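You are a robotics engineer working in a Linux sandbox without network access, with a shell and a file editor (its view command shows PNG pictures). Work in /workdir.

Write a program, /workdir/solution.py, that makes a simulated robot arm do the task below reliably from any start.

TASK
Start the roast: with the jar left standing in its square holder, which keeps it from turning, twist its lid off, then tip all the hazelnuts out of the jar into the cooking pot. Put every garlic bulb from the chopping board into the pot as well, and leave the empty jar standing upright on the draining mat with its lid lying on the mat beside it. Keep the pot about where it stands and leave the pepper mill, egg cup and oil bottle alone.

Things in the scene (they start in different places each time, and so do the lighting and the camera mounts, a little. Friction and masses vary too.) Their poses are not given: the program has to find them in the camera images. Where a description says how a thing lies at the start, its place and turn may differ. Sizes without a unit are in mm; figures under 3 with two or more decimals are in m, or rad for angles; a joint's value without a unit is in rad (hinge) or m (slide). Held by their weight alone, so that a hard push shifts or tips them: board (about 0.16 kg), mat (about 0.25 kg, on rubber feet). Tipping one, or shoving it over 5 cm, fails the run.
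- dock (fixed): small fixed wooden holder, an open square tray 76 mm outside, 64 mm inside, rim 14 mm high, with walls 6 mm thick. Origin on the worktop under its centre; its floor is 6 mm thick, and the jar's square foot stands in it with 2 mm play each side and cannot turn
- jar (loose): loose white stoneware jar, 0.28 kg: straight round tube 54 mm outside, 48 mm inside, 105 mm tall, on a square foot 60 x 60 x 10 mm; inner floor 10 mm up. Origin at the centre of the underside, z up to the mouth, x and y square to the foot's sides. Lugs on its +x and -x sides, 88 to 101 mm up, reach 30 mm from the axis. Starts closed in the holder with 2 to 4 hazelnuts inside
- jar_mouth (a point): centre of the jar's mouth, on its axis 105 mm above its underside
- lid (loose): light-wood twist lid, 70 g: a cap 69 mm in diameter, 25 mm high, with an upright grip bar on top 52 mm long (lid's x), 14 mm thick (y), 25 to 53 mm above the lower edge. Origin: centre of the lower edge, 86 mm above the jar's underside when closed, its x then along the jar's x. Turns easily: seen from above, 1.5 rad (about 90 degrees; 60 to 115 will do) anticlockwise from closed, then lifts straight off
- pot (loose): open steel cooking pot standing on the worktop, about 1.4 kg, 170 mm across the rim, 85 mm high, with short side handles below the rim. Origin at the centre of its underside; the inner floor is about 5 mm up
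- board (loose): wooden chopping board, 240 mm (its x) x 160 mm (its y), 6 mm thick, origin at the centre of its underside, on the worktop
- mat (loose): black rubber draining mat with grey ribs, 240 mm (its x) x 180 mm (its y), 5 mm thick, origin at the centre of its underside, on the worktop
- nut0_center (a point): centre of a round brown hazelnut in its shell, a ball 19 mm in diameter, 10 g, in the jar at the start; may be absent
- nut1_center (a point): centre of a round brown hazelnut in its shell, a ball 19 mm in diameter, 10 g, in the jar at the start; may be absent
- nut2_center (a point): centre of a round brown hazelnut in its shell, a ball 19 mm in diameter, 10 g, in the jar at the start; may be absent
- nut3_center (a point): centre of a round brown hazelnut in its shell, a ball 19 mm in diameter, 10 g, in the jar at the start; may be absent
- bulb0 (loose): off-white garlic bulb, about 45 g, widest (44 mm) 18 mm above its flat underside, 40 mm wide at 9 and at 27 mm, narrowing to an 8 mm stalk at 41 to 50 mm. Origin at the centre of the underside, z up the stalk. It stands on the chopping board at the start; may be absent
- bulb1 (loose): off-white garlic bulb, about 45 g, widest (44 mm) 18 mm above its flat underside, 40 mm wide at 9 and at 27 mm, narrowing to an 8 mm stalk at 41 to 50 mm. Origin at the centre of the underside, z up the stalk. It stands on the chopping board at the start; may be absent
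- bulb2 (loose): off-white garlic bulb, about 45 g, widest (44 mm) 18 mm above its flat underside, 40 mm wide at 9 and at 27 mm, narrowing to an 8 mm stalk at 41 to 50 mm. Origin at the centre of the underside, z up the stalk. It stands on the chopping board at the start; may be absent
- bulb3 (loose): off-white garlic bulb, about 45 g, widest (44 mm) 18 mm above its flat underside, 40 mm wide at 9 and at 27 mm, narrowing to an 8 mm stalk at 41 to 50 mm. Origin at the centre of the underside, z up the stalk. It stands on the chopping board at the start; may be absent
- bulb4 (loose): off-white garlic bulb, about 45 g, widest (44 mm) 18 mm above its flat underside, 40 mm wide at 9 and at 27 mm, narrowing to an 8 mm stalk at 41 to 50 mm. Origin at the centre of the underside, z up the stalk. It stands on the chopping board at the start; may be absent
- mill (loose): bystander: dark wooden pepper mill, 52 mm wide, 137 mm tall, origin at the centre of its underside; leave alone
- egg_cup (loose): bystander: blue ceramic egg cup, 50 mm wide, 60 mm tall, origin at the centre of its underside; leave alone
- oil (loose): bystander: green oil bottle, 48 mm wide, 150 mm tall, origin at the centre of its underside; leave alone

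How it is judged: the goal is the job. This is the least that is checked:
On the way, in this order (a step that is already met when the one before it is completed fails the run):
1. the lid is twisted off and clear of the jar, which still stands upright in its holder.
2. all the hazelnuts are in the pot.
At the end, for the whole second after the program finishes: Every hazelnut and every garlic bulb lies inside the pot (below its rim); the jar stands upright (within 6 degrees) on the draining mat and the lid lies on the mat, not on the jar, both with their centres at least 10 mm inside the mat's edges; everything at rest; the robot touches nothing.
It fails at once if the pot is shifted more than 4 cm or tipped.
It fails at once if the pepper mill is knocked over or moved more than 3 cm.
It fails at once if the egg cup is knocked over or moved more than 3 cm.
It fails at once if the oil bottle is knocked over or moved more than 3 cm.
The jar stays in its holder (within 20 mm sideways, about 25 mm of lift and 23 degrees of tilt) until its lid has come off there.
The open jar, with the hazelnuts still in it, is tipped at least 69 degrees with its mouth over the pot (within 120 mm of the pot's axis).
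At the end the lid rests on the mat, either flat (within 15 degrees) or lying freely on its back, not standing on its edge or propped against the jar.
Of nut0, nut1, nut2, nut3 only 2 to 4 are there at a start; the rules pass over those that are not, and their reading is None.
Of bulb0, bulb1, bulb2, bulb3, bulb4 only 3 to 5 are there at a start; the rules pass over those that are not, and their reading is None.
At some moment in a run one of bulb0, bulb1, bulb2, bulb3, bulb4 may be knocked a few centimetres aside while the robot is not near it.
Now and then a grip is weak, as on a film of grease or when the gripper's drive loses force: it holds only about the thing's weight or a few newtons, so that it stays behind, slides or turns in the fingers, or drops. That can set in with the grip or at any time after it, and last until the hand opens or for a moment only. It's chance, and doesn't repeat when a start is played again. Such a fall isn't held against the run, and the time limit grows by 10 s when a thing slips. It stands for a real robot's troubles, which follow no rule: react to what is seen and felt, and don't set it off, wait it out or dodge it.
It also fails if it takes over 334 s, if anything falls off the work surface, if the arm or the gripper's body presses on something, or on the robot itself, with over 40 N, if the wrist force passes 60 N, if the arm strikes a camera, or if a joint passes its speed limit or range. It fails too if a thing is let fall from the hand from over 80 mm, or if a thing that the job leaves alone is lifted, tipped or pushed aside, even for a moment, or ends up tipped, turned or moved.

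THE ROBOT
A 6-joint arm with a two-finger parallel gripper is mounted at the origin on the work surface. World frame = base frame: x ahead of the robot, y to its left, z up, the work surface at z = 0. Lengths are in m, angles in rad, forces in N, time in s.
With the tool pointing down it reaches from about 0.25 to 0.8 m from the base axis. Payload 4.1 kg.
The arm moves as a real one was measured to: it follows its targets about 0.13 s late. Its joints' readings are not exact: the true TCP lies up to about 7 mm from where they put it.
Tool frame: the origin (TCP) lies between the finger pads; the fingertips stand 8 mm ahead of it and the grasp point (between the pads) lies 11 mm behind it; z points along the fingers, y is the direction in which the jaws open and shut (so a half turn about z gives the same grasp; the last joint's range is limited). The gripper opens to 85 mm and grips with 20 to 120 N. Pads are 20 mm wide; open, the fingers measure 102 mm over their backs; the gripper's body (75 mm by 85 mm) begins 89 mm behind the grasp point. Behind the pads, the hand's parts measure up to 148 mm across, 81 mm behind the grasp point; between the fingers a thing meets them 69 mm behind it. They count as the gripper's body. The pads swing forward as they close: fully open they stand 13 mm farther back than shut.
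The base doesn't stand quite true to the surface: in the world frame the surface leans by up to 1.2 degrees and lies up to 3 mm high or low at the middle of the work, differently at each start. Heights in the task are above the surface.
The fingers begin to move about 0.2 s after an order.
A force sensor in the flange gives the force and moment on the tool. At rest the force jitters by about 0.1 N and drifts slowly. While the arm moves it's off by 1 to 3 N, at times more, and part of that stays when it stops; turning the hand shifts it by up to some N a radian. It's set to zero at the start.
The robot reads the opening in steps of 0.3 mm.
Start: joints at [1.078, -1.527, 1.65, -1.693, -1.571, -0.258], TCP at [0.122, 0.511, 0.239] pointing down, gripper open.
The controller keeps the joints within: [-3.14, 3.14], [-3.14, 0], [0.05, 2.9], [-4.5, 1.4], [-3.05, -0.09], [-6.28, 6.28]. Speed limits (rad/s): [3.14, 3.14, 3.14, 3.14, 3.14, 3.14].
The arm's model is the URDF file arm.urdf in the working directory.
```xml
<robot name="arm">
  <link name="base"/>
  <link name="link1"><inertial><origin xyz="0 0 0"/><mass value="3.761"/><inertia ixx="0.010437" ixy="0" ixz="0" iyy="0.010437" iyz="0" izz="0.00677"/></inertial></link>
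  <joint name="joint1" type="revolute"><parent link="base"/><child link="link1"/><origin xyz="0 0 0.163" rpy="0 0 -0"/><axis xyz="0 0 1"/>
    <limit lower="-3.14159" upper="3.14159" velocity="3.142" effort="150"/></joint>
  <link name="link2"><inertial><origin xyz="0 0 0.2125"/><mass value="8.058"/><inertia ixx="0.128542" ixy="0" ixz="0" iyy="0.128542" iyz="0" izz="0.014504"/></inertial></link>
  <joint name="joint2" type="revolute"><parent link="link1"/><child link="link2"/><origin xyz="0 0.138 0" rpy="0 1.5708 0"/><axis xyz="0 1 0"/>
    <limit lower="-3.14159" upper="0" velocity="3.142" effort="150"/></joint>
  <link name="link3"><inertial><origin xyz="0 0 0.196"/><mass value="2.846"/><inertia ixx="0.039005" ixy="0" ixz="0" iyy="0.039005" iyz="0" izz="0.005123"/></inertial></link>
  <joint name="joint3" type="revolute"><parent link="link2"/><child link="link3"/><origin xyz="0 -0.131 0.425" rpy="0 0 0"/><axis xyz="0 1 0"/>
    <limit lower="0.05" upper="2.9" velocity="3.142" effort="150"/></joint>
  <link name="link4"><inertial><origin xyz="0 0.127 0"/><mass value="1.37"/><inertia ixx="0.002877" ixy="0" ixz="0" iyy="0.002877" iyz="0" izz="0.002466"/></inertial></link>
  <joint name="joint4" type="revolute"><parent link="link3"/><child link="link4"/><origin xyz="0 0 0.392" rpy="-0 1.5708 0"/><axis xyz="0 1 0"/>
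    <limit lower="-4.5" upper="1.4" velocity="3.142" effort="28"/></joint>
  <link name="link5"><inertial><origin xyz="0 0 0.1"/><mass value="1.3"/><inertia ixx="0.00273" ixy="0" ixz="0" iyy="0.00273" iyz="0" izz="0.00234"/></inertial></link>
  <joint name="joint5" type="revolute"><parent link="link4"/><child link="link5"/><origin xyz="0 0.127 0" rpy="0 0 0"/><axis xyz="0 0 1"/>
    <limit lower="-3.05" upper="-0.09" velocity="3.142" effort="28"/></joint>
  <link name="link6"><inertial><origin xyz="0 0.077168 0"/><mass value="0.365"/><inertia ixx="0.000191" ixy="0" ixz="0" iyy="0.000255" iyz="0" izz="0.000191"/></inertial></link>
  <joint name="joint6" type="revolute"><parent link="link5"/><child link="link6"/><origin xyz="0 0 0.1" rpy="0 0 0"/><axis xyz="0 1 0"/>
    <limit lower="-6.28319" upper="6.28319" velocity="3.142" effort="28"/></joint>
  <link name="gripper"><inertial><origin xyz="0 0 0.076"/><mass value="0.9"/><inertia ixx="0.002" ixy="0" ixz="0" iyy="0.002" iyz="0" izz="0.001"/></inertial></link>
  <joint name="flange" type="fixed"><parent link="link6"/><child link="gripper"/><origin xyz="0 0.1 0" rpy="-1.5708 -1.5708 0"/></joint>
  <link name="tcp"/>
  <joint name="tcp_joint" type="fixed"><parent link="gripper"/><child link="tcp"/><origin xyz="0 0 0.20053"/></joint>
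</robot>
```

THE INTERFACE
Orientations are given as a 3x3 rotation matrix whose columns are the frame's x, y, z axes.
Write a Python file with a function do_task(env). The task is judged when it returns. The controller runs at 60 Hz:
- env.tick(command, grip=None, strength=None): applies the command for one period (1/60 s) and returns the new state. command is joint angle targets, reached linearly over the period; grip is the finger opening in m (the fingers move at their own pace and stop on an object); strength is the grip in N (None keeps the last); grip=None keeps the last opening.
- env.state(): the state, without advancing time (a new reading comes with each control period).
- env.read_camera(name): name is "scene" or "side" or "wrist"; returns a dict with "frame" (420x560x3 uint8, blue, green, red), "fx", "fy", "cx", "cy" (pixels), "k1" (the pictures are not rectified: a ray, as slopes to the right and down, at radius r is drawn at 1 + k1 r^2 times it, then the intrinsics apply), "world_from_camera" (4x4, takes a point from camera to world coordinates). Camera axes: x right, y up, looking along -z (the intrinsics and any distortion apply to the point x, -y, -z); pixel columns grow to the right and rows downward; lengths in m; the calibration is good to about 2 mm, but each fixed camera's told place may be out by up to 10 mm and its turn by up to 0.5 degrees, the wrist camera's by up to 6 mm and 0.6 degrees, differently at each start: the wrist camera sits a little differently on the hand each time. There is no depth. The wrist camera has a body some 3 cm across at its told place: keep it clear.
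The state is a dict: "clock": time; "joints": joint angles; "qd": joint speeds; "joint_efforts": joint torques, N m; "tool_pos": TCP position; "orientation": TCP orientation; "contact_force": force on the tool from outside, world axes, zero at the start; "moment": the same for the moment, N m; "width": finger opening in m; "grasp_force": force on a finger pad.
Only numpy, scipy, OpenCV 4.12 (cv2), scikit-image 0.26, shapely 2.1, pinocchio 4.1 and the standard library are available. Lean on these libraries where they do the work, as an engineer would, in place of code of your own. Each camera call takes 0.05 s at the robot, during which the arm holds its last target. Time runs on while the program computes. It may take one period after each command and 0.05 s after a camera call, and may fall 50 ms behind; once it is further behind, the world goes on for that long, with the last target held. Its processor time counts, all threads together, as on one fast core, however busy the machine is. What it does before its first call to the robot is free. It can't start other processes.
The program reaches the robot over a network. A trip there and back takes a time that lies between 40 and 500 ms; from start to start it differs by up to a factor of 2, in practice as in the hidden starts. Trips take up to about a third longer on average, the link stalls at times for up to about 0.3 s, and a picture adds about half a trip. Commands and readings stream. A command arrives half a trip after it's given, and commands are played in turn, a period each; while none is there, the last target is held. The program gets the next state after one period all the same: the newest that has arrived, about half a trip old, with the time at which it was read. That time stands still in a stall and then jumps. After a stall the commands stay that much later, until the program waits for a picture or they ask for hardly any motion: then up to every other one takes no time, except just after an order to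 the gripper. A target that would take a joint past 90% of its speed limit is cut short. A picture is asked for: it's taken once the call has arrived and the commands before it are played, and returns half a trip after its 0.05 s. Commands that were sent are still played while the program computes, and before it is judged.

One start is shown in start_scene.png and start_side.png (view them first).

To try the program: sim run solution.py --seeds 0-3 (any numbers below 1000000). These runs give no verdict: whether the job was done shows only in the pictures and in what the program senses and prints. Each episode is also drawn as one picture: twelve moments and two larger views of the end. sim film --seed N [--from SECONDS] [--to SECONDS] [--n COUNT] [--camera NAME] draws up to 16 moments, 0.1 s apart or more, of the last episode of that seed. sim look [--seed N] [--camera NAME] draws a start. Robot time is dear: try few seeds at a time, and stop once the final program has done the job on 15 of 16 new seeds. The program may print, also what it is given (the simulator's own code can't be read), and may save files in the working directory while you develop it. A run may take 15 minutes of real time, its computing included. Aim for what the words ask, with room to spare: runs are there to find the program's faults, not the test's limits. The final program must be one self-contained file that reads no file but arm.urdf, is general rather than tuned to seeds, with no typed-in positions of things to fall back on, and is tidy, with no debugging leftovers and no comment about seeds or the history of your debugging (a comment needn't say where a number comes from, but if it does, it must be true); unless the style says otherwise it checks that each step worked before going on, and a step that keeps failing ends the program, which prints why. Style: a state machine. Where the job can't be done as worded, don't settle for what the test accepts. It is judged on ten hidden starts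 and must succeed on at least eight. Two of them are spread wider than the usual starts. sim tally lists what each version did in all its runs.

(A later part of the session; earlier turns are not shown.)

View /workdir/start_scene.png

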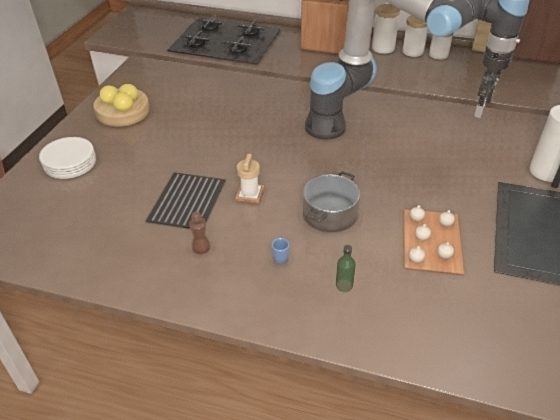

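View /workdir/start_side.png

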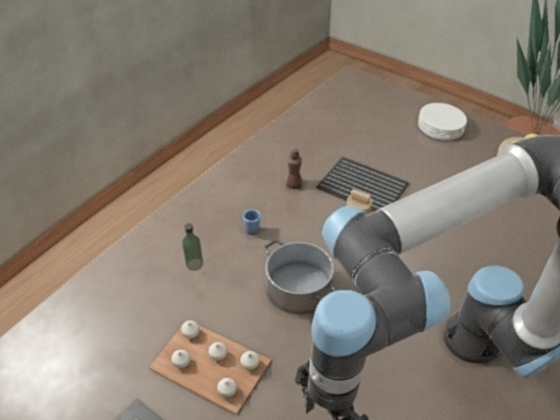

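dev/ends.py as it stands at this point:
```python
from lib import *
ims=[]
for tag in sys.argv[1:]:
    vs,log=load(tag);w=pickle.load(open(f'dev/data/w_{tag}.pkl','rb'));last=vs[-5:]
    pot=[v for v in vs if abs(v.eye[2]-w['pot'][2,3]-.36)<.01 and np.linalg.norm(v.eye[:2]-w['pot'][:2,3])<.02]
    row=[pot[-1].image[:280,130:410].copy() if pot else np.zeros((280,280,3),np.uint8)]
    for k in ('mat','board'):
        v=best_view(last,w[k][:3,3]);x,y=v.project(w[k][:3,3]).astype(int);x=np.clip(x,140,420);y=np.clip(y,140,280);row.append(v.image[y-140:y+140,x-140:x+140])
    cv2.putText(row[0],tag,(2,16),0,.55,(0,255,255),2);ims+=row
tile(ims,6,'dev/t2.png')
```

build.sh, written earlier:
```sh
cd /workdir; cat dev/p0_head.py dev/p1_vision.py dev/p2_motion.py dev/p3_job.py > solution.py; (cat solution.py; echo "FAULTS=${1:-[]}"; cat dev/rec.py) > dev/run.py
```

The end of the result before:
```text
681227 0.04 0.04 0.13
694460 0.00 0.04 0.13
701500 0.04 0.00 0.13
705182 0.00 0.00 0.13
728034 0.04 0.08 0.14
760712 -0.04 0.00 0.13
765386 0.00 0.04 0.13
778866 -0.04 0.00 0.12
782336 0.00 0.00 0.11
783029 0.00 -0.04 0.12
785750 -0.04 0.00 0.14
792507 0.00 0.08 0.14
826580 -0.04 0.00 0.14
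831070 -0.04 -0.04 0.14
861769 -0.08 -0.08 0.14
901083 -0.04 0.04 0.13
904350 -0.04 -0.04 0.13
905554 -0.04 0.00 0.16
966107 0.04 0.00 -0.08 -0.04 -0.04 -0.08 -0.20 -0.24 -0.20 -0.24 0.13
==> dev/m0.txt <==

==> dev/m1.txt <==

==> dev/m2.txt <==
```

```bash
cd /workdir; sh dev/build.sh "[['pour',1,8.0,'drop'],['place_lid',1,1.6,'drop']]"; sim run dev/run.py --seeds 22,23 > dev/out.txt; grep -v -E "bulbs in the pot$|printed|drawn" dev/out.txt | cut -c1-320; python dev/ends.py $(grep -oP "tag \K\d+" dev/out.txt)
```

View /workdir/dev/t2.png

```text
seed 22: ran (192.42 s, 10.18 s of it while the program computed)
  peaks (forces smoothed over 0.04 s; joint_speed as a share of its limit): {'wrist_N': 14.05, 'joint_speed': 0.63}
       >> inject ['place_lid', 1, 1.6, 'drop'] t=29.1 [0.5708 0.2042 0.1702]
    [ 30.6 s] PLACE_LID failed: the lid slipped out of the hand
    [ 36.6 s] 2 hazelnuts in the jar
       >> inject ['pour', 1, 8.0, 'drop'] t=50.6 [ 0.4155 -0.4562  0.1319]
    [ 52.4 s] POUR failed: the jar slipped out of the hand
    [ 60.1 s] found the jar, leaning 90 degrees
    [ 69.9 s] GRIP_JAR failed: the fingers hardly press on the jar
    [ 76.4 s] found the jar, leaning 90 degrees
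    [100.2 s] found the jar, leaning 89 degrees
    [121.0 s] 0 hazelnuts in the jar
    [191.0 s] done
    tag 760958 survey@0 find_lid@17 grip_lid@19 twist_lid@23 lift_lid@26 place_lid@27 find_lid@32 find_jar@34 grip_jar@37 pour@42 find_jar@54 grip_jar@60 find_jar@71 grip_jar@76 place_jar@84 find_jar@95 grip_jar@100 place_jar@108 find_jar@118 check_pot@121 pick_piece@124 put_in_pot@131 check_pot@137 pick_piece@139 put_
seed 23: ran (210.93 s, 9.18 s of it while the program computed)
  peaks (forces smoothed over 0.04 s; joint_speed as a share of its limit): {'wrist_N': 12.75, 'joint_speed': 0.62}
       >> inject ['place_lid', 1, 1.6, 'drop'] t=30.9 [0.474  0.0214 0.1703]
    [ 32.6 s] PLACE_LID failed: the lid slipped out of the hand
    [ 54.6 s] found the lid, leaning 132 degrees
    [ 75.7 s] found the lid, leaning 135 degrees
    [ 80.1 s] 3 hazelnuts in the jar
       >> inject ['pour', 1, 8.0, 'drop'] t=95.0 [0.5759 0.3545 0.1272]
    [ 96.8 s] POUR failed: the jar slipped out of the hand
    [103.5 s] found the jar, leaning 91 degrees
    [126.3 s] 0 hazelnuts in the jar
    [166.9 s] the bulb is not where it was last seen
    [209.4 s] done
    tag 966107 survey@0 find_lid@19 grip_lid@21 twist_lid@25 lift_lid@28 place_lid@29 find_lid@35 grip_lid@55 lift_lid@61 place_lid@62 find_lid@70 find_jar@76 grip_jar@80 pour@86 find_jar@98 grip_jar@103 place_jar@112 find_jar@124 check_pot@126 pick_piece@129 put_in_pot@137 check_pot@144 pick_piece@146 put_in_pot@154 c
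2 run
```

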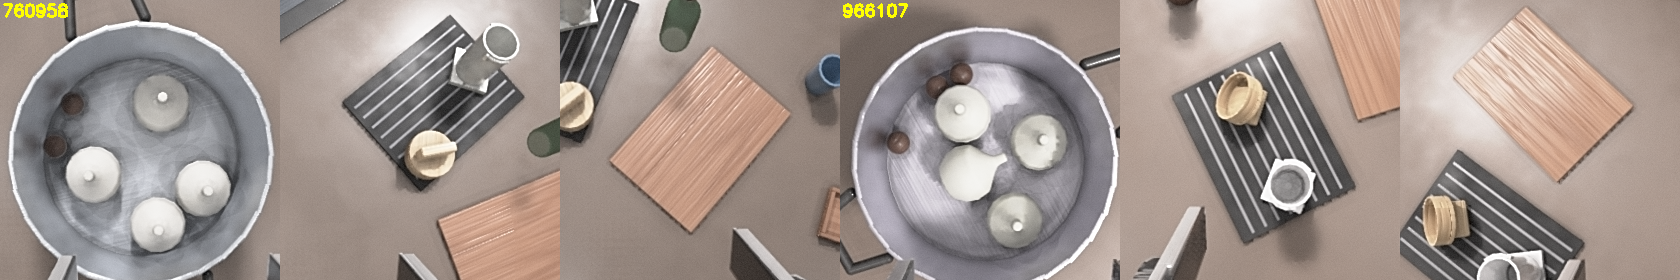

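```bash
cd /workdir; python - <<'E'
import pickle,numpy as np
np.set_printoptions(suppress=True)
o,log=pickle.load(open('dev/data/r_760958.pkl','rb'));m=(log[:,0]>68.6)&(log[:,0]<70.2);print(np.round(log[m][::7][:,[0,3,4,5,6,10,11]]*[1,1e3,1,1,1,1e3,1],1))
E
cat dev/p0_head.py dev/p1_vision.py
```

```bash
cd /workdir; cat dev/p2_motion.py; sed -n 1,260p dev/p3_job.py
```

```bash
cd /workdir; sed -n '261,$p' dev/p3_job.py
```

```text
[[68.6 22.   3.1  0.1  0.7 85.5  0. ]
 [68.7 19.9  2.7  0.7  1.  85.5  0. ]
 [68.8 19.4  2.6 -0.2  1.7 85.5  0. ]
 [68.9 19.3  2.7  0.1  2.1 85.5  0. ]
 [69.1 19.3  2.5  0.2  1.7 85.5  0. ]
 [69.2 19.3  2.5  0.   1.5 74.4  0. ]
 [69.3 19.3  1.   3.1  8.4 54.6  6.7]
 [69.4 20.3  2.8  1.4 12.5 50.9 81.5]
 [69.5 20.2  3.6 -0.   9.9 50.9 82.9]
 [69.7 19.4  2.6  0.7  1.6 54.3 11.1]
 [69.8 19.4  2.2  1.3  1.6 54.3 11.1]
 [69.9 19.4  2.1  1.2  1.8 54.3 11.1]
 [70.  19.4  2.1  1.   1.5 54.3 11.1]
 [70.1 19.4  2.3  1.5  2.  54.3 11.1]]
"""Start the roast: open the jar, pour its hazelnuts into the pot, add the garlic, tidy up.

Layout: dimensions, vision (camera model, edge fitting, finders), motion (kinematics, clearance,
streaming) and, last, the state machine `Job`.

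A *pose* is a 4x4 matrix. A *hand pose* is (x, y, z, yaw, tilt): the TCP, the heading of the tool's
x axis (the camera's side), and how far the fingers swing from straight down towards that heading.
The jaws therefore always close horizontally.
"""
import contextlib
import itertools
from collections import Counter, namedtuple
from enum import Enum, auto
from functools import cached_property

import cv2
import numpy as np
import pinocchio as pin
from scipy.interpolate import CubicSpline
from scipy.optimize import least_squares
from scipy.spatial.distance import cdist
from scipy.spatial.transform import Rotation
from skimage.feature import peak_local_max

cv2.setNumThreads(1)

# ------------------------------------------------------------------------------------ dimensions

RATE = 60
UP = np.array([0.0, 0.0, 1.0])

REACH = 0.8
OPEN = 0.0855                # finger opening, fully open
PAD_LENGTH, PAD_HALF = 0.060, 0.010

POT_RADIUS, POT_HEIGHT, POT_FLOOR = 0.085, 0.085, 0.005
JAR_RADIUS, JAR_BORE, JAR_HEIGHT, JAR_FLOOR = 0.027, 0.024, 0.105, 0.010
DOCK_FLOOR = 0.006
LID_SEAT = 0.086             # lid's lower edge above the jar's underside
LID_RADIUS, CAP_HEIGHT, LID_HEIGHT, BAR_WIDTH = 0.0345, 0.025, 0.053, 0.014
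MAT_HALF, MAT_TOP = (0.12, 0.09), 0.005
BOARD_HALF, BOARD_TOP = (0.12, 0.08), 0.006
BULB_RADIUS, BULB_WAIST = 0.022, 0.018
NUT_RADIUS = 0.0095


class StepFailed(Exception):
    """A step did not work; the text says why."""


class NoWay(StepFailed):
    """No move for a step is both within reach and clear."""


def wrap(angle, period=2 * np.pi):
    return (angle + period / 2) % period - period / 2


def heading(yaw):
    return np.array([np.cos(yaw), np.sin(yaw), 0.0])


def bearing(vector):
    return np.arctan2(vector[1], vector[0])


def distance(a, b):
    """How far apart two points are, seen from above."""
    return np.hypot(a[0] - b[0], a[1] - b[1])


def make_pose(position, yaw=0.0, pitch=0.0):
    pose = np.eye(4)
    pose[:3, :3] = pin.rpy.rpyToMatrix(0.0, float(pitch), float(yaw))
    pose[:3, 3] = position
    return pose


def moved_by(pose, offset):
    return make_pose(offset) @ pose


def grid(*axes):
    return np.array(list(itertools.product(*axes)))


def tool_pose(hand):
    return make_pose(hand[:3], hand[3], -hand[4]) @ np.diag([1.0, -1.0, -1.0, 1.0])


def transform(pose, points):
    return np.asarray(points) @ pose[:3, :3].T + pose[:3, 3]


def lean(pose):
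    """Angle between a pose's z axis and the vertical."""
    return np.arccos(np.clip(pose[2, 2], -1, 1))


def tip_reach(width):
    """Tool z of the fingertips: the pads swing forward on an arc as they close."""
    return 0.008 - 0.013 * (width / OPEN) ** 2.4


# ---------------------------------------------------------------------------------------- shapes

def segment(start, end, step):
    """Points along a straight edge, each with the edge's direction (n x 6)."""
    start, end = np.asarray(start, float), np.asarray(end, float)
    length = np.linalg.norm(end - start)
    n = max(2, int(length / step))
    points = start + np.outer((np.arange(n) + 0.5) / n, end - start)
    return np.hstack([points, np.tile((end - start) / length, (n, 1))])


def circle(radius, z, n=48):
    a = np.arange(n) * 2 * np.pi / n
    return np.column_stack([radius * np.cos(a), radius * np.sin(a), np.full(n, z),
                            -np.sin(a), np.cos(a), np.zeros(n)])


class Cylinder:
    def __init__(self, radius, bottom, top):
        self.radius, self.bottom, self.top = radius, bottom, top
        self.rims = np.vstack([circle(radius, bottom), circle(radius, top)])
        self.corners = self.rims[::2, :3]
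        self.skin = np.vstack([circle(radius, z, 12)[:, :3]
                               for z in np.linspace(bottom, top, 2 + int((top - bottom) / 0.02))])

    def edges(self, eye):
        edges = [self.rims]
        away = np.hypot(eye[0], eye[1])
        if away > 1.2 * self.radius:
            for side in (-1, 1):
                flank = self.radius * heading(bearing(eye) + side * np.arccos(self.radius / away))
                edges.append(segment(flank + self.bottom * UP, flank + self.top * UP, 0.005))
        return np.vstack(edges)

    def contains(self, p):
        return ((np.hypot(p[..., 0], p[..., 1]) < self.radius - 2e-4)
                & (p[..., 2] > self.bottom) & (p[..., 2] < self.top))


class Box:
    def __init__(self, half, bottom, top, step=0.004):
        self.low, self.high = np.array([-half[0], -half[1], bottom]), np.array([*half, top])
        self.corners = self.skin = np.array(list(itertools.product(*zip(self.low, self.high))))
        self.wires = np.vstack([segment(a, b, step) for a, b in itertools.combinations(self.corners, 2)
                                if np.count_nonzero(a != b) == 1])

    def edges(self, eye):
        return self.wires

    def contains(self, p):
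        return ((p > self.low + 1e-4) & (p < self.high - 1e-4)).all(-1)


class Solid:
    """A thing made of convex parts, with further edges as `details`."""

    def __init__(self, *parts, details=()):
        self.parts, self.details = parts, list(details)
        self.skin = np.vstack([part.skin for part in parts])

    def outline(self, eye):
        """The edges that are not hidden from an eye given in the thing's own frame."""
        edges = np.vstack([part.edges(eye) for part in self.parts] + self.details)
        sight = eye - edges[:, :3]
        sight /= np.linalg.norm(sight, axis=1, keepdims=True)
        probes = edges[:, None, :3] + sight[:, None] * np.geomspace(0.002, 0.1, 12)[:, None]
        return edges[~np.any([part.contains(probes).any(1) for part in self.parts], axis=0)]


class Wire:
    """A thing known only by edges that are always in sight."""

    def __init__(self, *edges):
        self.edges = np.vstack(edges)

    def outline(self, eye):
        return self.edges


class Ball:
    def __init__(self, radius):
        self.radius = radius
        self.ring = circle(radius, 0.0, 32)
        self.skin = np.vstack([self.ring[::3, :3], -radius * UP])

    def outline(self, eye):
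        facing = make_pose(np.zeros(3), bearing(eye), np.arctan2(np.hypot(*eye[:2]), eye[2]))[:3, :3]
        return np.hstack([self.ring[:, :3] @ facing.T, self.ring[:, 3:] @ facing.T])


def rectangle(half, z):
    corners = [(sx * half[0], sy * half[1], z) for sx, sy in ((1, 1), (-1, 1), (-1, -1), (1, -1))]
    return Wire(*[segment(corners[i - 1], corners[i], 0.008) for i in range(4)])


CAP = Solid(Cylinder(LID_RADIUS, 0.0, CAP_HEIGHT))
BAR = Solid(Box((0.0255, 0.0062), CAP_HEIGHT, LID_HEIGHT, 0.003))     # less its rounded edges
LID = Solid(*CAP.parts, *BAR.parts)
LID_ON_DOCK = Solid(*LID.parts, Box((0.038, 0.038), -LID_SEAT - DOCK_FLOOR, -LID_SEAT + 0.008))
TUBE = Cylinder(JAR_RADIUS, JAR_FLOOR, JAR_HEIGHT)
TUBE.rims = np.array([e for e in TUBE.rims if e[2] < JAR_HEIGHT or abs(e[0]) < 0.8 * JAR_RADIUS])
LUGS = np.array([e for e in circle(0.0305, 0.101) if abs(e[0]) > 0.024])     # they stand in for the rim there
JAR = Solid(TUBE, Box((0.03, 0.03), 0.0, JAR_FLOOR), details=(circle(JAR_BORE, JAR_HEIGHT), LUGS))
JAR_OUTSIDE = Solid(*JAR.parts, details=(LUGS,))     # all that shows of it when it is overexposed
POT = Wire(circle(POT_RADIUS, POT_HEIGHT, 90))
POT_BODY = Solid(Cylinder(POT_RADIUS + 0.004, 0.0, POT_HEIGHT))
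POT_HANDLES = Wire(*[segment((side * x, -0.02, 0.07), (side * x, 0.02, 0.07), 0.003)
                     for side in (-1, 1) for x in (0.113, 0.119)])
MAT = rectangle(MAT_HALF, MAT_TOP)
BOARD = rectangle(BOARD_HALF, BOARD_TOP)
BULB = Ball(BULB_RADIUS)
NUT = Ball(NUT_RADIUS)


# ---------------------------------------------------------------------------------------- vision

# How far off a thing that stands on the worktop may be from a first guess: see `fit_pose`.
LEVEL = [0.008, 0.008, 0.008, 0.005, 0.005, 0.08]


class View:
    """One picture with its camera model. `pose` has x right, y down and z ahead."""

    def __init__(self, shot):
        self.focal = np.array([shot["fx"], shot["fy"]])
        self.centre = np.array([shot["cx"], shot["cy"]])
        self.k1 = shot["k1"]
        self.pose = shot["world_from_camera"] @ np.diag([1.0, -1.0, -1.0, 1.0])
        self.lab = cv2.GaussianBlur(cv2.cvtColor(shot["frame"].astype(np.float32) / 255, cv2.COLOR_BGR2Lab),
                                    (0, 0), 0.7)
        self.clear = np.ones(self.lab.shape[:2], np.float32)     # 0 where something blocks the sight
        self.worktop = None

    @property
    def eye(self):
        return self.pose[:3, 3]

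    @cached_property
    def edge_field(self):
        """Per pixel: the nearby edge's normal as cosine and sine of twice its angle, and `clear`."""
        dx, dy = (cv2.Sobel(self.lab, -1, *order, scale=1 / 8) * np.float32([1, 2, 2])
                  for order in ((1, 0), (0, 1)))
        xx, xy, yy = (cv2.GaussianBlur(product.sum(2) * self.clear, (0, 0), 1.7)
                      for product in (dx * dx, dx * dy, dy * dy))
        strength = xx + yy + 1.0
        return np.dstack([(xx - yy) / strength, 2 * xy / strength, np.ones_like(xx)]) * self.clear[..., None]

    def project(self, points):
        local = (points - self.eye) @ self.pose[:3, :3]
        slope = local[..., :2] / np.maximum(local[..., 2:], 1e-3)
        r2 = np.minimum((slope ** 2).sum(-1, keepdims=True), 1.2)
        return slope * (1 + self.k1 * r2) * self.focal + self.centre

    def sample(self, layer, pixels):
        pixels = np.atleast_2d(pixels).astype(np.float32)
        values = cv2.remap(layer, pixels if pixels.ndim == 3 else pixels[None], None, cv2.INTER_LINEAR)
        return values if pixels.ndim == 3 else values[0]

    def mask(self, colour):
        return colour(Lab(*cv2.split(self.lab)), self.worktop).astype(np.float32)

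    def elbow_room(self, point):
        """How many pixels lie between a point and the nearest border or blocked pixel."""
        room = cv2.distanceTransform(np.pad(self.clear[1:-1, 1:-1], 1).astype(np.uint8), cv2.DIST_L2, 3)
        return self.sample(room, self.project(point))[0]

    def paint(self, point_sets):
        """Mask of the convex hulls of sets of world points."""
        mask = np.zeros(self.clear.shape, np.uint8)
        for points in point_sets:
            cv2.fillConvexPoly(mask, cv2.convexHull(np.round(self.project(points)).astype(np.int32)), 1)
        return mask

    def silhouette(self, solid, pose):
        return self.paint(transform(pose, part.corners) for part in solid.parts)

    def hide(self, mask):
        self.clear = self.clear * (1 - cv2.dilate(mask, np.ones((5, 5), np.uint8)))

    def hide_hand(self, tool, width, holding):
        """Block the gripper's pixels. A held thing covers the pads' faces, so those are left clear."""
        tip, half = tip_reach(width), width / 2
        parts = [grid((-0.02, 0.015), (-0.04, 0.04), (-0.14, -0.099))]
        for side in ((1, -1, 1), (1, 1, 1)):
            pad = grid((0.009 if holding else -0.01, 0.01), (half + 0.001, half + 0.008), (tip - 0.075, tip))
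            finger = grid((-0.006, 0.006), (half + 0.006, half + 0.017), (tip - 0.075, tip - 0.04))
            knuckle = np.vstack([grid((0.0, 0.016), (half, half + 0.04), [tip - 0.08]),
                                 grid((0.0, 0.018), (0.012, half + 0.04), [-0.125])])
            parts += [pad * side, finger * side, knuckle * side]
        self.hide(self.paint(transform(tool, part) for part in parts))


def trace(view, shape, pose):
    """A shape's outline in a view: points in its own frame, their pixels and their normals."""
    edges = shape.outline(transform(np.linalg.inv(pose), view.eye))
    points = edges[:, :3]
    pixels = view.project(transform(pose, points))
    along = view.project(transform(pose, points + 1e-3 * edges[:, 3:])) - pixels
    return points, pixels, along[:, ::-1] * (1, -1) / (np.linalg.norm(along, axis=1, keepdims=True) + 1e-9)


def probe_edges(view, shape, pose, reach):
    """The visible part of `trace`, and the contrast up to `reach` pixels along each normal."""
    points, pixels, normals = trace(view, shape, pose)
    lines = pixels[:, None] + normals[:, None] * np.arange(-reach - 2, reach + 3)[:, None]
    seen = view.sample(view.clear, lines[:, reach:reach + 5]).min(1) > 0.99
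    if not seen.any():
        return points[:0], pixels[:0], normals[:0], np.zeros((0, 2 * reach + 3))
    points, pixels, normals, lines = points[seen], pixels[seen], normals[seen], lines[seen]
    sideways = normals[:, None, ::-1] * (1, -1)
    profile = sum(view.sample(view.lab, lines + k * sideways) for k in (-1.2, 0, 1.2)) / 3
    contrast = np.linalg.norm((profile[:, 2:] - profile[:, :-2]) * (1, 2, 2), axis=2)
    return points, pixels, normals, contrast * (view.sample(view.clear, lines)[:, 1:-1] > 0.99)


def edge_score(views, shape, pose, reach=1):
    """0 to 1: how much of the outline lies on an edge in the pictures."""
    contrast = np.vstack([probe_edges(view, shape, pose, reach)[3] for view in views])
    if len(contrast) < 12:
        return 0.0
    best = contrast[:, 1:-1].max(1)
    return float(np.mean(best / (best + 5)))


def match_edges(view, shape, pose, reach):
    """Pair outline points with the strongest edge near each; a point without one gets no weight."""
    points, pixels, normals, contrast = probe_edges(view, shape, pose, reach)
    left, middle, right = contrast[:, :-2], contrast[:, 1:-1], contrast[:, 2:]
    offsets = np.arange(-reach, reach + 1)
    peaks = np.sqrt(middle) * (middle >= left) * (middle >= right) * np.exp(-0.5 * (offsets / reach) ** 2)
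    best = (np.arange(len(points)), peaks.argmax(1))
    bend = np.minimum(left[best] - 2 * middle[best] + right[best], -1e-6)
    offset = offsets[best[1]] + np.clip(0.5 * (left[best] - right[best]) / bend, -0.5, 0.5)
    weight = np.clip((middle[best] - 1.5) / 5, 0, 1) * (peaks[best] > 0)
    return points, pixels + normals * offset[:, None], normals, weight


def fit_pose(views, shape, start, spread, reaches=(8, 5, 3, 2)):
    """Pull a shape's outline onto the pictures' edges.

    `spread` is the expected error of `start`: three shifts and three turns, along the world's axes.
    Returns the pose and the share of the outline that found an edge.
    """
    spread = np.asarray(spread, float)

    def moved(x):
        pose = start.copy()
        pose[:3, :3] = pin.exp3(x[3:] * spread[3:]) @ start[:3, :3]
        pose[:3, 3] += x[:3] * spread[:3]
        return pose

    def misses(x):
        pose = moved(x)
        return np.concatenate([((view.project(transform(pose, points)) - found) * normals).sum(1)
                               for view, (points, found, normals, _) in zip(views, matches)])

    x = np.zeros(6)
    for reach in reaches:
        matches = [match_edges(view, shape, moved(x), reach) for view in views]
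        weight = np.concatenate([match[3] for match in matches])
        if len(weight) < 12:
            return start, 0.0
        for scale in (reach / 2, reach / 4):     # Cauchy weights for the edges, but not for the prior
            trust = weight / np.sqrt(1 + (misses(x) / scale) ** 2)
            x = least_squares(lambda x: np.concatenate([misses(x) * trust, x]), x, method="lm", ftol=1e-2).x
    return moved(x), float(np.sum((np.abs(misses(x)) < 1.2) * (weight > 0.2)) / (len(weight) + 4))


def shift_scores(views, shape, pose, shifts):
    """How well a shape's outline lines up with the pictures' edges at each of many shifts."""
    total, seen = 0.0, 0.0
    for view in views:
        points, _, normals = trace(view, shape, moved_by(pose, shifts.mean(0)))
        stride = 1 + len(points) // 100
        pixels = view.project(transform(pose, points[::stride]) + shifts[:, None])
        field, (nx, ny) = view.sample(view.edge_field, pixels), normals[::stride].T
        total = total + field[..., 0] @ (nx * nx - ny * ny) + field[..., 1] @ (2 * nx * ny)
        seen = seen + field[..., 2].sum(1)
    return total / (seen + 15)


def search_pose(views, shape, poses, shifts, spread, keep=8):
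    """Try each pose at each shift, and fit the most promising. Returns (pose, support) pairs."""
    tried = []
    for pose in poses:
        scores = shift_scores(views, shape, pose, shifts)
        tried.append((scores.max(), moved_by(pose, shifts[scores.argmax()])))
    tried.sort(key=lambda item: -item[0])
    return [fit_pose(views, shape, pose, spread, (5, 4, 3, 2)) for _, pose in tried[:keep]]


def calibrate_mount(views, told_mount):
    """The wrist camera's true place in the tool frame, from where it sees the open finger pads."""
    tip, lines = tip_reach(OPEN), []
    for y in (-OPEN / 2, OPEN / 2):
        lines += [segment((-PAD_HALF, y, tip), (PAD_HALF, y, tip), 0.001),
                  segment((-PAD_HALF, y, tip), (-PAD_HALF, y, tip - 0.8 * PAD_LENGTH), 0.002),
                  segment((PAD_HALF, y, tip), (PAD_HALF, y, tip - PAD_LENGTH), 0.003)]
    pads = Wire(*lines)
    lens = told_mount[:3, 3]
    pads.edges[:, :3] -= lens
    for view in views:
        view.pose = told_mount
    shifts = itertools.product(np.arange(-0.008, 0.0081, 0.002), np.arange(-0.008, 0.0081, 0.002),
                               (-0.004, 0.0, 0.004))
    starts = sorted((make_pose(lens + shift) for shift in shifts),
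                    key=lambda pose: -edge_score(views[::2], pads, pose, 2))
    fits = [fit_pose(views, pads, start, [0.004] * 3 + [0.002, 0.002, 0.005], (4, 3, 2)) for start in starts[:3]]
    pose, support = max(fits, key=lambda fit: fit[1])
    return make_pose(lens) @ np.linalg.inv(pose) @ told_mount, support


# Colour classes: masks of a view, told apart in Lab relative to the worktop's own colour.

Lab = namedtuple("Lab", "light red yellow")


def worktop_colour(views):
    return Lab(*np.median(np.vstack([view.lab[view.clear > 0][::9] for view in views]), axis=0))


def is_board(px, top):
    return (px.red > top.red + 4) & (px.yellow > top.yellow + 5)


def is_lid(px, top):
    redder, yellower = px.red - top.red, px.yellow - top.yellow
    washed_out = (px.light > 80) & (yellower - redder > 4.5)
    return ((yellower > np.maximum(4, 1.7 * redder + 1)) | washed_out) & (px.red > -4)


def is_mat(px, top):
    rubber = cv2.morphologyEx(px.light, cv2.MORPH_OPEN, np.ones((7, 7), np.uint8))
    dark = (rubber < 0.75 * top.light) & (px.red < 0.6 * top.red) & (px.yellow < 0.5 * top.yellow)
    ribs = dark & (px.light - rubber > 12)
    return dark & (cv2.blur(ribs.astype(np.float32), (25, 25)) > 0.05)


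def is_steel(px, top):
    return (px.yellow < 0.5 * top.yellow) & ~is_mat(px, top)


def is_white(px, top):
    return (px.light > 0.9 * top.light) & (px.red < 0.4 * top.red + 2) & (px.yellow < 0.6 * top.yellow + 4)


def is_glaze(px, top):
    """The jar, whose glossy side is often in shadow, with its dark inside filled in."""
    pale = (px.light > 0.65 * top.light) & (px.red < 0.4 * top.red + 1.5) & (px.yellow < 0.6 * top.yellow + 2)
    pale = cv2.morphologyEx(pale.astype(np.uint8), cv2.MORPH_OPEN, np.ones((7, 7), np.uint8))
    return cv2.morphologyEx(pale, cv2.MORPH_CLOSE, np.ones((45, 45), np.uint8))


def is_brown(px, top):
    return ((px.light < top.light) & (px.red * top.light > 1.45 * top.red * px.light) & (px.yellow > 2)
            & (px.red * top.yellow > 1.15 * top.red * px.yellow))


def is_nut(px, top):
    return is_brown(px, top) & ~is_board(px, top)


def is_green(px, top):
    return (px.red < -5) & (px.yellow < 25)


def is_blue(px, top):
    return (px.yellow < -8) & (px.red < 4)


class Chart:
    """A rectangle of the worktop, on which the views' colour classes are drawn as seen from above."""

    def __init__(self, low, high, cell):
        self.low, self.cell = np.asarray(low[:2], float), cell
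        axes = [np.arange(low[k], high[k], cell) for k in (0, 1)]
        self.xy = np.stack(np.meshgrid(*axes, indexing="ij"), -1).astype(np.float32)

    @classmethod
    def whole(cls):
        return cls((0.0, -0.8), (0.92, 0.8), 0.004)

    @classmethod
    def around(cls, centre, half, cell=0.002):
        return cls(centre[:2] - half, centre[:2] + half, cell)

    def draw(self, views, colour, heights):
        """Share of the sightings of each cell, at the given heights, that have the colour."""
        hits, sightings = 0, 1e-3
        for view in views:
            layers = np.dstack([view.mask(colour) * view.clear, view.clear])
            for z in heights:
                points = np.dstack([self.xy, np.broadcast_to(np.float32(z), self.xy.shape[:2])])
                values = view.sample(layers, view.project(points))
                hits, sightings = hits + values[..., 0], sightings + values[..., 1]
        return (hits / sightings).astype(np.float32)

    def _match(self, drawing, outside, margin):
        """Colour inside a figure less colour round it; `outside` is the signed distance from it."""
        core, ring = outside < 0, (outside > 0.25 * margin) & (outside < margin)
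        kernel = core / core.sum() - ring / ring.sum()
        return cv2.filter2D(drawing, -1, kernel.astype(np.float32), borderType=cv2.BORDER_CONSTANT)

    def _offsets(self, radius):
        n = int(radius / self.cell) + 1
        return np.mgrid[-n:n + 1, -n:n + 1] * self.cell

    def discs(self, drawing, radius, least, count):
        """Centres of the best-matching discs, best first."""
        margin = min(0.6 * radius, 0.02)
        score = self._match(drawing, np.hypot(*self._offsets(radius + margin)) - radius, margin)
        peaks = peak_local_max(score, min_distance=int(radius / self.cell), threshold_abs=least,
                               num_peaks=count, exclude_border=False)
        return list(self.low + peaks * self.cell)

    def rectangle(self, drawing, half):
        """Score, centre and yaw of the best-matching rectangle."""
        x, y = self._offsets(np.hypot(*half) + 0.03)
        found = []
        for yaw in np.radians(np.arange(0, 180, 4)):
            c, s = np.cos(yaw), np.sin(yaw)
            outside = np.maximum(abs(c * x + s * y) - half[0], abs(c * y - s * x) - half[1])
            _, score, _, (column, row) = cv2.minMaxLoc(self._match(drawing, outside, 0.02))
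            found.append((score, self.xy[row, column], yaw))
        return max(found, key=lambda item: item[0])


def best_view(views, point):
    return max(views, key=lambda view: view.elbow_room(point))


def best_yaw(views, shape, pose):
    """`pose` turned about the vertical to where a shape with half-turn symmetry matches best."""
    def score(turned):
        return 2 * edge_score(views, shape, turned, 2) + shift_scores(views, shape, turned, np.zeros((1, 3)))[0]

    return max((make_pose(pose[:3, 3], yaw) for yaw in np.arange(0, np.pi, 0.04)), key=score)


def bar_yaw(views, cap):
    """Yaw of the lid's bar, which stands a little off the cap's middle if the lid leans."""
    shifts = grid(*[np.arange(-0.006, 0.0061, 0.001)] * 2, [0.0])
    return max(np.arange(0, np.pi, 0.04),
               key=lambda yaw: shift_scores(views, BAR, make_pose(cap[:3, 3], yaw), shifts).max())


def find_slab(views, name, shape, half, colour):
    chart = Chart.whole()
    score, xy, yaw = chart.rectangle(chart.draw(views, colour, [MAT_TOP]), half)
    if score < 0.35:
        raise StepFailed(f"the {name} is not to be seen")
    return fit_pose(views, shape, make_pose([*xy, 0.0], yaw), LEVEL)[0]


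def find_round(views, chart, shape, radius, colour, base, height, count=6):
    """Round things whose origin is `base` up and that show their `radius` at `height` above that.

    Returns (pose, support) pairs within the arm's reach, best first.
    """
    fits = []
    for xy in chart.discs(chart.draw(views, colour, [base + height]), radius, 0.3, count):
        if 0.2 < np.hypot(*xy) < REACH:
            view = best_view(views, np.array([*xy, base + height]))
            spread = LEVEL if radius > 0.03 else [0.005, 0.005, 0.001] + LEVEL[3:]
            fits.append(fit_pose([view], shape, make_pose([*xy, base]), spread))
    return sorted(fits, key=lambda fit: -fit[1])


def find_column(views, colour, height):
    """Where an upright thing of one colour stands, or None."""
    chart = Chart.whole()
    votes = cv2.GaussianBlur(chart.draw(views, colour, np.linspace(0.1, 0.8, 4) * height), (0, 0), 2)
    return chart.xy[np.unravel_index(votes.argmax(), votes.shape)] if votes.max() > 0.25 else None


def disc_of_points(centre, radius, step):
    offsets = grid(*[np.arange(-radius, radius, step)] * 2, [0.0])
    return centre + offsets[np.linalg.norm(offsets, axis=1) < radius]


def best_apart(points, scores, least, spacing, count):
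    """Up to `count` of the best-scoring points, no two nearer than `spacing`."""
    chosen = []
    while len(chosen) < count and scores.max() > least:
        chosen.append(points[scores.argmax()])
        scores = np.where(np.linalg.norm(points - chosen[-1], axis=1) < spacing, -np.inf, scores)
    return chosen


def count_nuts(view, floor, radius):
    """Hazelnuts on the round floor of the jar or the pot: they are redder than it, even in shadow."""
    redness = view.lab[..., 1] / (view.lab[..., 0] + 10)
    centre = floor + NUT_RADIUS * UP
    plain = np.percentile(view.sample(redness, view.project(disc_of_points(centre, radius, 0.002))), 20)
    points = disc_of_points(centre, radius - 0.7 * NUT_RADIUS, 0.0015)
    patches = view.sample(redness, view.project(points[:, None] + disc_of_points(0, 0.006, 0.002)))
    return len(best_apart(points, np.percentile(patches, 25, axis=1) - plain, 0.025, 0.016, 4))


def bulbs_in_pot(view, floor):
    """Centres of the bulbs in the pot, by their round outlines."""
    points = disc_of_points(floor + BULB_WAIST * UP, POT_RADIUS - BULB_RADIUS - 0.004, 0.0015)
    return best_apart(points, shift_scores([view], BULB, np.eye(4), points), 0.4, 0.033, 5)


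def find_in_hand(view, shape, expected):
    """Pose in the tool frame of a held thing, which can slide between the pads and turn about their axis."""
    spread = [0.004, 0.001, 0.004, 0.01, 0.08, 0.01]
    pose, support = max((fit_pose([view], shape, expected, spread, reaches)
                         for reaches in ((3, 2), (5, 3, 2), (9, 6, 4, 2))), key=lambda fit: fit[1])
    if support > 0.6:
        return pose
    grip = make_pose([0, 0, -0.02])
    turned = [grip @ make_pose(np.zeros(3), 0, pitch) @ np.linalg.inv(grip) @ expected
              for pitch in np.radians(np.arange(-132, 133, 6))]
    shifts = grid(np.arange(-0.03, 0.031, 0.003), [0.0], np.arange(-0.028, 0.04, 0.004))
    fits = search_pose([view], shape, turned, shifts, spread, 12)
    return max(fits + [(pose, support + 0.12)], key=lambda fit: fit[1])[0]


def find_fallen(views, shape, colour, place, bases):
    """Pose of a solid that rests, in any attitude, round `place` at one of the heights `bases`; or None."""
    masks = [view.mask(colour) for view in views]

    def merit(fit):
        pose, support = fit
        inside = [view.silhouette(shape, pose) * view.clear for view in views]
        cover = sum((mask * area).sum() for mask, area in zip(masks, inside)) / (np.sum(inside) + 500)
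        return support * min(1.0, cover / 0.8)

    def attitudes(leans, base):
        for pitch, yaw, spin in itertools.product(np.radians(leans), np.radians(np.arange(0, 360, 10)), (0, 1)):
            if pitch > 0 or (yaw < np.pi and not spin):
                pose = make_pose(np.zeros(3), yaw, pitch) @ make_pose(np.zeros(3), spin * np.pi / 2)
                skin = transform(pose, shape.skin)
                yield moved_by(pose, [*-skin[:, :2].mean(0), base - skin[:, 2].min()])

    chart, best = Chart.around(place, 0.17, 0.004), (0.4, None)
    # The likely attitudes come first, and an unlikely one has to fit clearly better.
    for leans, play, handicap in (((0,), 0.004, 0.0), ((90,), 0.03, 0.03), ((20, 45, 68, 110, 135, 160), 0.1, 0.08)):
        for base in bases:
            filled = cv2.blur(chart.draw(views, colour, [base + 0.035]), (9, 9)) > 0.55
            shifts = np.column_stack([chart.xy[filled], np.zeros(filled.sum())])
            shifts = shifts[np.argsort(np.linalg.norm(shifts[:, :2] - place[:2], axis=1))[:1500]]
            if len(shifts):
                for fit in search_pose(views, shape, attitudes(leans, base), shifts,
                                       [0.004, 0.004, 0.005, play, play, 0.1], 5 + len(leans)):
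                    best = max(best, (merit(fit) - handicap, fit[0]), key=lambda item: item[0])
        if best[0] > 0.55:
            break
    return best[1]
```

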